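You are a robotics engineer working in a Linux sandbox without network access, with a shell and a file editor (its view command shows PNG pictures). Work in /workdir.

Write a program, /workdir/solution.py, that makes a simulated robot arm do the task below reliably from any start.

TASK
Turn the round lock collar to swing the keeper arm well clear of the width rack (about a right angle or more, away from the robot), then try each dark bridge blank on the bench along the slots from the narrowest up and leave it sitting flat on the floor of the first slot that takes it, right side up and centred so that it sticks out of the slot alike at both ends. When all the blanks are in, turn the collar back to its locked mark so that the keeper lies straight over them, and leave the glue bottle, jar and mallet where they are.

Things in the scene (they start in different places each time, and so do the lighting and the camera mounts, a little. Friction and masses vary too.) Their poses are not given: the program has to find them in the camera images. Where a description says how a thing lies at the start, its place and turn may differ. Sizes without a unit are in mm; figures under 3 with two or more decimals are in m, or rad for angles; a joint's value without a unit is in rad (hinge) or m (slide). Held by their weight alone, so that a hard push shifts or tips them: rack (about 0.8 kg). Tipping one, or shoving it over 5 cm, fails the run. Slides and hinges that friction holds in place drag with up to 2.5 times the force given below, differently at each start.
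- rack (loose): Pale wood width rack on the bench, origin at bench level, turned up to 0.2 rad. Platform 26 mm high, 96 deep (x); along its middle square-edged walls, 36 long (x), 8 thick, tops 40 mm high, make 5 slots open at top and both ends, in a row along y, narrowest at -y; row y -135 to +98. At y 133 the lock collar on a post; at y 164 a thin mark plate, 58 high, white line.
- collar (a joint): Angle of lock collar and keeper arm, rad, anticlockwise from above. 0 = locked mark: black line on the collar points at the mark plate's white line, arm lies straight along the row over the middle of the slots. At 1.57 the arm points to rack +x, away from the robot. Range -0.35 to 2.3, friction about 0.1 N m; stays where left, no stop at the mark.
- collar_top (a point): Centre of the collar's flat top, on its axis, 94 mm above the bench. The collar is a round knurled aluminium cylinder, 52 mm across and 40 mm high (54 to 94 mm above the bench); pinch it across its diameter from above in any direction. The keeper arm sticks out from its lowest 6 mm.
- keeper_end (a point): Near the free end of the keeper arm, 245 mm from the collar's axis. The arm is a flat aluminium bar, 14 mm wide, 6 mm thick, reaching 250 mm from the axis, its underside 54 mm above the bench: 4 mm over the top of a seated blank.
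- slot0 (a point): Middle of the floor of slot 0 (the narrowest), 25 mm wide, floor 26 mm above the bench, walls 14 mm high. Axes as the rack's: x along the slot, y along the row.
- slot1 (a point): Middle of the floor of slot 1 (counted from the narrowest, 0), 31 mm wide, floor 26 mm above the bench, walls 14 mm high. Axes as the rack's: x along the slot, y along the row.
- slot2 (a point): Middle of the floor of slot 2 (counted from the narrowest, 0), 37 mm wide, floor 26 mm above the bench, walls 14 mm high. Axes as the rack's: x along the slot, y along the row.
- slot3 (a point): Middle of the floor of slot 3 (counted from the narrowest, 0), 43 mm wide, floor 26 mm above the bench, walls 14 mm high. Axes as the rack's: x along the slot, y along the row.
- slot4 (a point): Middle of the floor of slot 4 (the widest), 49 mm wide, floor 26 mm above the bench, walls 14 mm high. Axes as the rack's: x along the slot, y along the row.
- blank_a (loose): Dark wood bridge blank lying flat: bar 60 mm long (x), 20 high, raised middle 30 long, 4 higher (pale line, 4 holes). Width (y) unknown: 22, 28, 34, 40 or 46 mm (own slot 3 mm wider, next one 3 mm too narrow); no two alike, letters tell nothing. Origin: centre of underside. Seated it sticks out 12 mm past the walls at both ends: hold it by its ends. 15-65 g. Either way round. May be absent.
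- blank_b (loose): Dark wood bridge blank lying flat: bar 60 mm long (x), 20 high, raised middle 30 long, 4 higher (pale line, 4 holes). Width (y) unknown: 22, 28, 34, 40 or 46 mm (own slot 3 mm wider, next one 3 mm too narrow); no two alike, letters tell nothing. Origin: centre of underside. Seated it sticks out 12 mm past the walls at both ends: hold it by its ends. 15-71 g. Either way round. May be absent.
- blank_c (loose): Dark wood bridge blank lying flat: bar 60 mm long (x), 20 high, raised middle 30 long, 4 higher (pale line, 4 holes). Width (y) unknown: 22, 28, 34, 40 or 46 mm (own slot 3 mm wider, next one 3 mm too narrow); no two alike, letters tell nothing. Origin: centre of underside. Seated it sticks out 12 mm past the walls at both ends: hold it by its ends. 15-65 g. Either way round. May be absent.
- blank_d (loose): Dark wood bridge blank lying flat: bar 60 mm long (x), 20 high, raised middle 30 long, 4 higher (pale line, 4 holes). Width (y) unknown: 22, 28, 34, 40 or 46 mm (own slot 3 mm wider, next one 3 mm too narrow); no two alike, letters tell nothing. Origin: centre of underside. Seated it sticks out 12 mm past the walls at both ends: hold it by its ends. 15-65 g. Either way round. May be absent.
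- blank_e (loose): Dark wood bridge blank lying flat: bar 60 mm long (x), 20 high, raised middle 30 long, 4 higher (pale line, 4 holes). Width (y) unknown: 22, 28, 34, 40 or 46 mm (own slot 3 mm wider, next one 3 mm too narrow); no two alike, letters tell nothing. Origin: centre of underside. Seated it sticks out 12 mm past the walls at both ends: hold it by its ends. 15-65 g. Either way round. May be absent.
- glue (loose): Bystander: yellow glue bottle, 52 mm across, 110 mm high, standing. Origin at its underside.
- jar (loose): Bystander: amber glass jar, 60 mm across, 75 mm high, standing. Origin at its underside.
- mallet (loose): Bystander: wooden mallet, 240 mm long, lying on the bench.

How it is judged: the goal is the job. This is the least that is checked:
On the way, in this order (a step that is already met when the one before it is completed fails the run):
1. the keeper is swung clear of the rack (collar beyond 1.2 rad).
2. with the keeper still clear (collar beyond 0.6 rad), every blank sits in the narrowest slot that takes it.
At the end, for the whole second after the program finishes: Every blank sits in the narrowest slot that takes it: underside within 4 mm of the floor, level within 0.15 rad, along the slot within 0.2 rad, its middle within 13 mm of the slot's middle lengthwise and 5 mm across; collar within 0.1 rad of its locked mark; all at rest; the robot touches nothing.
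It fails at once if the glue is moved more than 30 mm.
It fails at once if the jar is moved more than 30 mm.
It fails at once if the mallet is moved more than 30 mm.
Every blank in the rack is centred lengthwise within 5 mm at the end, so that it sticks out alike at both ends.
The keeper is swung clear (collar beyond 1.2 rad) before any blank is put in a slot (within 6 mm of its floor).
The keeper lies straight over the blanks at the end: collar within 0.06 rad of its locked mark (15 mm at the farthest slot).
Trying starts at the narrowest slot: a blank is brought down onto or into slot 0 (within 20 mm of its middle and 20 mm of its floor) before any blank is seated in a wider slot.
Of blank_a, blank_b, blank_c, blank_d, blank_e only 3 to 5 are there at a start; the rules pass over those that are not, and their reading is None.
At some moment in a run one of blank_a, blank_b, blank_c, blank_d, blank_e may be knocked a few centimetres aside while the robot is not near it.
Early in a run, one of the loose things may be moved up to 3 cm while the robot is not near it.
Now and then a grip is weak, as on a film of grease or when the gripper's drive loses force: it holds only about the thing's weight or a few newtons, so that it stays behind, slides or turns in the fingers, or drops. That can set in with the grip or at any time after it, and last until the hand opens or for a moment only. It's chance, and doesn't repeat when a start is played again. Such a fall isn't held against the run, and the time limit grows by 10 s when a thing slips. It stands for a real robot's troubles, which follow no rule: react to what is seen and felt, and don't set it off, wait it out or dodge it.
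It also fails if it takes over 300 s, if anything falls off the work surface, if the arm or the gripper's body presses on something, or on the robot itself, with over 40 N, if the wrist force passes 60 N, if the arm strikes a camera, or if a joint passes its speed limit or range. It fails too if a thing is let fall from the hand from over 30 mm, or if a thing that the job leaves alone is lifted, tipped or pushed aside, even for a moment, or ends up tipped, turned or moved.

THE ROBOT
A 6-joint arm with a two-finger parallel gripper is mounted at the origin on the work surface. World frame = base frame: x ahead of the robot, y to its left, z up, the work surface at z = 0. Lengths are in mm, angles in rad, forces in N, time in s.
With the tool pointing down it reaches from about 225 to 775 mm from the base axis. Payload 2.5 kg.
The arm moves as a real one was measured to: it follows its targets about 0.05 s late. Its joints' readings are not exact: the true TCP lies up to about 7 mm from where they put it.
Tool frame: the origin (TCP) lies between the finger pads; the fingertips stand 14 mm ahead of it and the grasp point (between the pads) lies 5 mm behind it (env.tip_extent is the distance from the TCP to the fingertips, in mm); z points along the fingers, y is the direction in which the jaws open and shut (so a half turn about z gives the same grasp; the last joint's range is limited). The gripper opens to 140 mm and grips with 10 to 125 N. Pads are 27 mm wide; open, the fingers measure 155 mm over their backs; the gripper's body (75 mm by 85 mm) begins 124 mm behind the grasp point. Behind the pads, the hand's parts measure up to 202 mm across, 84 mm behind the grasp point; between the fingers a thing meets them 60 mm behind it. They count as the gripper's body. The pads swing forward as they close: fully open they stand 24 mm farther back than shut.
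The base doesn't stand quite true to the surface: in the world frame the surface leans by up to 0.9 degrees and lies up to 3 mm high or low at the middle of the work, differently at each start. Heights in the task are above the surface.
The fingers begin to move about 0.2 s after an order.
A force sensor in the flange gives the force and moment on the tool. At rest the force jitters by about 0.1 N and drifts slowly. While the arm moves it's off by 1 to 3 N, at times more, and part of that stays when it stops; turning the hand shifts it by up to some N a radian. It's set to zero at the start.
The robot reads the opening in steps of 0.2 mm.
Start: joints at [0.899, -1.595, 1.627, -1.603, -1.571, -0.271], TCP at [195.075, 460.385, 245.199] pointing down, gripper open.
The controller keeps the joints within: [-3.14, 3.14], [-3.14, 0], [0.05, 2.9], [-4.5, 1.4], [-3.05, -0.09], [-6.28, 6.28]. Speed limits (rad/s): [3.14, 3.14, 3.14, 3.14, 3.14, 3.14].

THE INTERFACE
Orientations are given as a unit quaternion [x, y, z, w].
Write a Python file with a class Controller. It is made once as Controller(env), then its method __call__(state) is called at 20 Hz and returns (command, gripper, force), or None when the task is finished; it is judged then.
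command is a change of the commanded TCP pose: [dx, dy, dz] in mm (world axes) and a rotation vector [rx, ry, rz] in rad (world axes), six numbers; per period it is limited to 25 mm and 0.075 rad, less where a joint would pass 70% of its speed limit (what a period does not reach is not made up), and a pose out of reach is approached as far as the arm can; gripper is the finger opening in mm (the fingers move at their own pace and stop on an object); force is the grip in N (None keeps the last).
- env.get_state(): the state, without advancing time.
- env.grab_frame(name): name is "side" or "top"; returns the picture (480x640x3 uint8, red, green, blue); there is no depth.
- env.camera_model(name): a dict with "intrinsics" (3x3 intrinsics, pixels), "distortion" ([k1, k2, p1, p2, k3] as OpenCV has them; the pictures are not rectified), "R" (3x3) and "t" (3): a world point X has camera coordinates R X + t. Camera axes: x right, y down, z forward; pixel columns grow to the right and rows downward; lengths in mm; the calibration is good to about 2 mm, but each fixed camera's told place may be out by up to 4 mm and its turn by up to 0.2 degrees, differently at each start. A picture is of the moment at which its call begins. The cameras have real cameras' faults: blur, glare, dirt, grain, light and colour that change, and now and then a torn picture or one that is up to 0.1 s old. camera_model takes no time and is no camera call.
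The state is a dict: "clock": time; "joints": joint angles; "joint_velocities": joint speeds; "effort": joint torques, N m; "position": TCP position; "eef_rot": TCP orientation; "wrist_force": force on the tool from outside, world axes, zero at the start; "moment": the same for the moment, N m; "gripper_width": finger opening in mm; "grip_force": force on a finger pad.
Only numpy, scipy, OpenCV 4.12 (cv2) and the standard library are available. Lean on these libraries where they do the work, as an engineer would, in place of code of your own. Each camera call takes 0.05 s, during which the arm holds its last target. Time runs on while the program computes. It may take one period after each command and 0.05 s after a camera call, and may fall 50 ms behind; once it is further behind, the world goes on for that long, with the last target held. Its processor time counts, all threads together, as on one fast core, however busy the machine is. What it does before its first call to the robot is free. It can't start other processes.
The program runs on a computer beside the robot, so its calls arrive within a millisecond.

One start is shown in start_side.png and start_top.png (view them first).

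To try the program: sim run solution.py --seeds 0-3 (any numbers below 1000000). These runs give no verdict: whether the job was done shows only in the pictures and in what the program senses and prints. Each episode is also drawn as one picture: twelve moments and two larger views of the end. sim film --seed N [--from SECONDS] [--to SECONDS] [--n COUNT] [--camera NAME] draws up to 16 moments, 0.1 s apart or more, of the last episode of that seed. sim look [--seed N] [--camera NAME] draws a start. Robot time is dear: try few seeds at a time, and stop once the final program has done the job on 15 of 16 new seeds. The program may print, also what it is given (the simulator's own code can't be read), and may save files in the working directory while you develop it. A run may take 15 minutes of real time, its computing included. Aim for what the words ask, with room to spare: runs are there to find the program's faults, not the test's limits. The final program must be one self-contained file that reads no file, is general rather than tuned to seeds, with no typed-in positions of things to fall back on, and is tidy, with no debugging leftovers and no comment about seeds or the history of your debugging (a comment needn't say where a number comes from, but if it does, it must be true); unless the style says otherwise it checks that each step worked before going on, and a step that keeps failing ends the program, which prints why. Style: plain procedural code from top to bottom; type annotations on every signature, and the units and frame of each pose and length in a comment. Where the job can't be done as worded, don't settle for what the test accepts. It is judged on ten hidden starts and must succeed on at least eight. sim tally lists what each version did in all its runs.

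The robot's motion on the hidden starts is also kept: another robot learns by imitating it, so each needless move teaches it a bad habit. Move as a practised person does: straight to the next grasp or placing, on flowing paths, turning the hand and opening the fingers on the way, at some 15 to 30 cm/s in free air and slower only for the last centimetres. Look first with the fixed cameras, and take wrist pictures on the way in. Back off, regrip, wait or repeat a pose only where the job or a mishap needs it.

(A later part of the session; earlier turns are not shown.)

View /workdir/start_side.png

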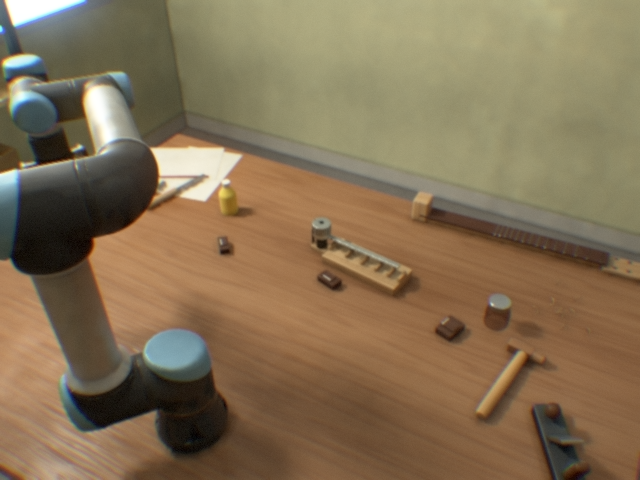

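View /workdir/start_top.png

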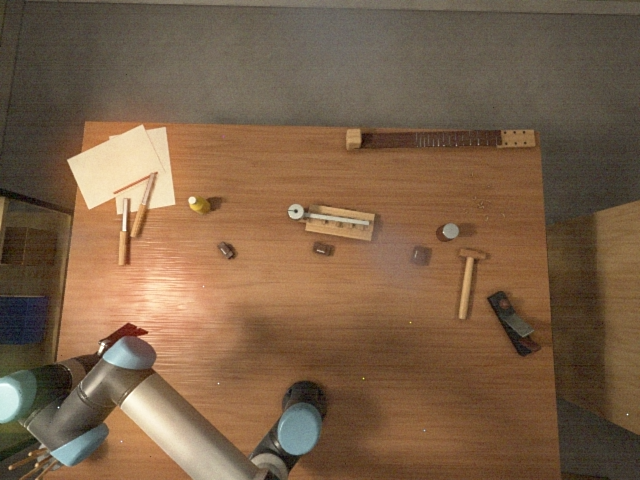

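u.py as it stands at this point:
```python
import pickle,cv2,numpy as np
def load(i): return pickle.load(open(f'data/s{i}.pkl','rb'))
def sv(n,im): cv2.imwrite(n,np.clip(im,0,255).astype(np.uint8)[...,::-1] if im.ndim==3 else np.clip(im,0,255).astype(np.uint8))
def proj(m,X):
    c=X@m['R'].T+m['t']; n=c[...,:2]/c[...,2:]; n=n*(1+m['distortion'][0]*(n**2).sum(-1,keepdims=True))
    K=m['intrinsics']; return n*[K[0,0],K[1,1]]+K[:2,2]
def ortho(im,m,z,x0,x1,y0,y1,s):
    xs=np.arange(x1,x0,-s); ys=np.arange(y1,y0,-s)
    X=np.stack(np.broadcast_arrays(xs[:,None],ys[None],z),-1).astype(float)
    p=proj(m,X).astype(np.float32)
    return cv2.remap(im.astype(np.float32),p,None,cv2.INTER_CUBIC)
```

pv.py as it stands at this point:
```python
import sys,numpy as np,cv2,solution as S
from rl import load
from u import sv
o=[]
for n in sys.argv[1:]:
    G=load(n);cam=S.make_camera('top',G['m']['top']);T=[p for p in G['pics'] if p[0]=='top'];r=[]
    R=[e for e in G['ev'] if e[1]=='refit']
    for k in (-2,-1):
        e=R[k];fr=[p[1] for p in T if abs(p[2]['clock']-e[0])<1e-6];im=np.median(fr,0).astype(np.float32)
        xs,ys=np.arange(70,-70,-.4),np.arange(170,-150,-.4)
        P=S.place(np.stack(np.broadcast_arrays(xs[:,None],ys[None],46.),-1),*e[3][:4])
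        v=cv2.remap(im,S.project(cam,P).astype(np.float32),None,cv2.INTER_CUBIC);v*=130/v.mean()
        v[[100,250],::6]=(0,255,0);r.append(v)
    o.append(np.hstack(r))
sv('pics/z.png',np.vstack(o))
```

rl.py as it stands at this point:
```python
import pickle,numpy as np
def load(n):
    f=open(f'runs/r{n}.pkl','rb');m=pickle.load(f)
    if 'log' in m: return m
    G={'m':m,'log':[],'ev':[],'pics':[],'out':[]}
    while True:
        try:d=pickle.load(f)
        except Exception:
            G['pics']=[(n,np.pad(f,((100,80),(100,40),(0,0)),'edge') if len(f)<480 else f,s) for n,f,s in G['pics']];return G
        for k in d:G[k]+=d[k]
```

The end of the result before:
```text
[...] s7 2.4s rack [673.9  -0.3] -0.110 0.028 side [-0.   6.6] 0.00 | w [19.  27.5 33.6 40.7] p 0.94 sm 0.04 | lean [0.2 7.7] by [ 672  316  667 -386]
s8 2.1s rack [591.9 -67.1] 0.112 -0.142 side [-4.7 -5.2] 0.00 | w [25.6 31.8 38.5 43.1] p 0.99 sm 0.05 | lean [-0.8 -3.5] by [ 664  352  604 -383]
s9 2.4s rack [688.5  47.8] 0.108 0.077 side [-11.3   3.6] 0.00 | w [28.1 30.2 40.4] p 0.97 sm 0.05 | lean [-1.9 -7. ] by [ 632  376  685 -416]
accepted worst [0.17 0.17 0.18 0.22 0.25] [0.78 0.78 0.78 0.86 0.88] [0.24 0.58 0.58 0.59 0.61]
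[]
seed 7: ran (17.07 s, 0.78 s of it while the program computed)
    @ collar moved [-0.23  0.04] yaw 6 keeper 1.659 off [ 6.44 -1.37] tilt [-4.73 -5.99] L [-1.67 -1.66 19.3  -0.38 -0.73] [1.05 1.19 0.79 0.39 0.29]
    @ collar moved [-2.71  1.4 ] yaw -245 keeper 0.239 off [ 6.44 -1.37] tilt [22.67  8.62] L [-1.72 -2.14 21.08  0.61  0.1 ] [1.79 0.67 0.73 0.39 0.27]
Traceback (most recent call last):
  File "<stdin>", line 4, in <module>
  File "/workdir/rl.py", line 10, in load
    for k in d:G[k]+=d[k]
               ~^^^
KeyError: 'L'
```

```bash
cd /workdir; sed -i 's/for k in d:G/for k in ("log","ev","pics","out"):G/' rl.py; python3 - <<'E'
from rl import load
import numpy as np,cv2
from u import sv
np.set_printoptions(precision=2,suppress=True,linewidth=220)
G=load(7);S={round(s['clock'],3):s for s,_,_ in G['log']}
E=[e for e in G['ev'] if e[1]=='load']
for e in E[::3]:
    s=S[round(e[0],3)];print('%.2f'%e[0],e[2][:5],'Mw',e[2][3:5]+.33*np.array([e[2][1],-e[2][0]]),e[3][:4],e[3][4:]*1000,s['wrist_force'],s['moment'])
T=[p[1] for p in G['pics'] if p[0]=='top']
sv('pics/z.png',np.hstack([cv2.resize(T[k][120:300,200:420],None,fx=3.5,fy=3.5,interpolation=cv2.INTER_CUBIC) for k in(-4,-1)]))
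E
```

View /workdir/pics/z.png

```text
5.38 [-3.85 -2.87  7.01  0.19  0.01] Mw [-0.75  1.28] [688.41 131.79  87.75  -1.74] [0. 0.] [-4.89 -6.34  6.64] [-0.8   1.27 -0.06]
5.53 [-0.77 -2.05 17.29  0.19  0.43] Mw [-0.49  0.69] [686.79 131.59  85.51  -1.74] [0.13 5.93] [-3.43 -4.92 21.96] [-0.5   0.82 -0.08]
5.67 [-0.5  -1.59 21.7   0.18 -0.09] Mw [-0.35  0.08] [686.64 131.58  85.37  -1.73] [0.62 6.49] [-1.07 -4.52 21.38] [-0.45  0.12 -0.26]
5.83 [-1.36 -2.61 20.05  0.02 -0.22] Mw [-0.85  0.23] [686.77 131.5   85.58  -1.66] [0.99 6.07] [-2.21 -5.51 20.38] [-1.01  0.28 -0.28]
5.97 [-1.51 -3.4  20.31 -0.32 -0.16] Mw [-1.45  0.33] [686.73 131.08  85.54  -1.56] [0.75 6.31] [-1.94 -6.3  20.47] [-1.53  0.33 -0.28]
6.12 [-1.43 -3.59 19.85 -0.46 -0.4 ] Mw [-1.65  0.07] [686.73 130.25  85.55  -1.41] [-0.25  6.52] [-1.1  -4.94 19.29] [-1.69  0.03 -0.28]
6.28 [-0.77 -2.38 18.76 -0.8  -0.65] Mw [-1.59 -0.4 ] [686.91 129.14  85.56  -1.24] [-1.73  6.4 ] [-0.57 -2.63 19.58] [-1.6  -0.45 -0.29]
6.42 [-0.4  -0.8  17.73 -1.08 -1.09] Mw [-1.35 -0.95] [687.39 127.97  85.56  -1.05] [-3.5   5.63] [ 0.34 -0.76 18.38] [-1.33 -1.   -0.29]
6.58 [ 0.18 -0.08 17.85 -0.95 -1.17] Mw [-0.97 -1.23] [688.35 126.96  85.64  -0.86] [-5.16  3.65] [ 0.2  -0.66 18.57] [-0.96 -1.07 -0.27]
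6.72 [-0.82 -0.03 18.74 -0.63 -0.93] Mw [-0.64 -0.66] [689.67 126.25  85.77  -0.67] [-6.25  0.8 ] [-1.77 -0.59 18.78] [-0.64 -0.49 -0.26]
6.88 [-2.37 -0.39 19.19 -0.35 -0.91] Mw [-0.48 -0.12] [690.86 125.89  85.82  -0.5 ] [-6.58 -1.69] [-2.25 -0.78 19.54] [-0.54 -0.05 -0.25]
7.03 [-2.6  -1.06 19.75 -0.11 -0.7 ] Mw [-0.46  0.16] [691.82 125.8   85.84  -0.34] [-6.32 -3.61] [-3.16 -0.42 20.44] [-0.57  0.17 -0.24]
7.17 [-2.78 -1.65 19.95 -0.07 -0.71] Mw [-0.61  0.21] [692.53 125.78  85.85  -0.22] [-5.81 -4.95] [-3.09 -0.87 20.48] [-0.65  0.19 -0.24]
7.33 [-3.06 -1.96 19.65  0.06 -0.87] Mw [-0.58  0.14] [692.98 125.73  85.86  -0.14] [-5.36 -5.77] [-2.81 -0.4  19.78] [-0.57  0.11 -0.23]
7.47 [-2.74 -1.85 19.52  0.12 -0.84] Mw [-0.49  0.07] [693.12 125.68  85.87  -0.11] [-4.98 -6.02] [-2.61 -0.4  19.6 ] [-0.49  0.03 -0.22]
11.88 [ 0.87  1.34  2.94 -0.08 -0.39] Mw [ 0.36 -0.68] [693.13 130.83  86.8   -0.1 ] [0.4  1.88] [0.57 1.25 8.17] [ 0.19 -0.42 -0.05]
12.03 [ 1.62 -0.47 20.39 -0.35  0.63] Mw [-0.51  0.1 ] [692.38 131.18  85.18  -0.1 ] [1.33 5.04] [-1.42 -0.96 23.33] [-0.53  0.36  0.  ]
12.18 [-1.09 -1.96 21.21  0.04 -0.16] Mw [-0.61  0.2 ] [692.49 131.14  85.37  -0.13] [1.59 4.67] [-0.89 -1.38 20.59] [-0.58  0.19  0.25]
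12.32 [-0.52 -1.38 19.87 -0.   -0.02] Mw [-0.46  0.15] [692.54 131.03  85.46  -0.21] [1.85 4.54] [-0.15 -0.93 20.27] [-0.42  0.24  0.25]
12.47 [ 0.02 -1.05 20.34  0.03  0.29] Mw [-0.32  0.28] [692.51 131.03  85.43  -0.33] [2.38 4.68] [ 0.   -1.66 21.11] [-0.29  0.38  0.26]
12.62 [-0.07 -1.24 20.96  0.18  0.44] Mw [-0.23  0.47] [692.46 131.09  85.43  -0.48] [3.21 4.88] [ 0.99 -0.76 21.56] [-0.2   0.52  0.28]
12.78 [-0.23 -1.48 21.19  0.35  0.46] Mw [-0.14  0.53] [692.34 131.2   85.44  -0.65] [4.44 5.2 ] [ 0.46 -2.49 21.49] [-0.13  0.56  0.28]
12.93 [-0.29 -1.84 20.9   0.49  0.35] Mw [-0.12  0.45] [692.21 131.36  85.49  -0.84] [6.11 5.48] [ 0.1  -2.88 21.55] [-0.12  0.47  0.28]
13.07 [-0.33 -2.28 20.74  0.63  0.23] Mw [-0.12  0.34] [692.09 131.53  85.52  -1.03] [8.2  5.61] [ 0.64 -4.47 21.33] [-0.12  0.38  0.27]
13.22 [-0.57 -2.78 20.51  0.82  0.06] Mw [-0.1   0.25] [692.03 131.66  85.56  -1.22] [10.57  5.45] [-0.11 -5.12 20.45] [-0.09  0.3   0.28]
13.38 [-2.47 -3.07 21.9   0.98  0.34] Mw [-0.03  1.15] [691.98 131.75  85.58  -1.39] [13.12  5.13] [-3.66 -6.48 22.98] [0.01 1.54 0.26]
13.53 [-5.39 -2.82 22.61  1.05 -0.18] Mw [0.12 1.6 ] [691.45 131.95  85.59  -1.54] [15.84  5.91] [-4.25 -5.86 22.05] [0.11 1.45 0.26]
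13.68 [-3.35 -2.95 21.18  0.95 -0.22] Mw [-0.02  0.88] [690.91 132.18  85.6   -1.66] [18.33  6.66] [-2.87 -6.61 21.  ] [0.03 0.91 0.24]
13.82 [-3.76 -2.51 21.41  1.01 -0.2 ] Mw [0.18 1.04] [690.53 132.35  85.6   -1.74] [20.35  7.2 ] [-4.02 -5.49 21.65] [0.26 1.11 0.24]
13.97 [-4.21 -2.02 21.42  0.91 -0.3 ] Mw [0.24 1.09] [690.14 132.61  85.59  -1.76] [21.93  8.05] [-4.06 -5.36 21.11] [0.24 1.07 0.19]
```

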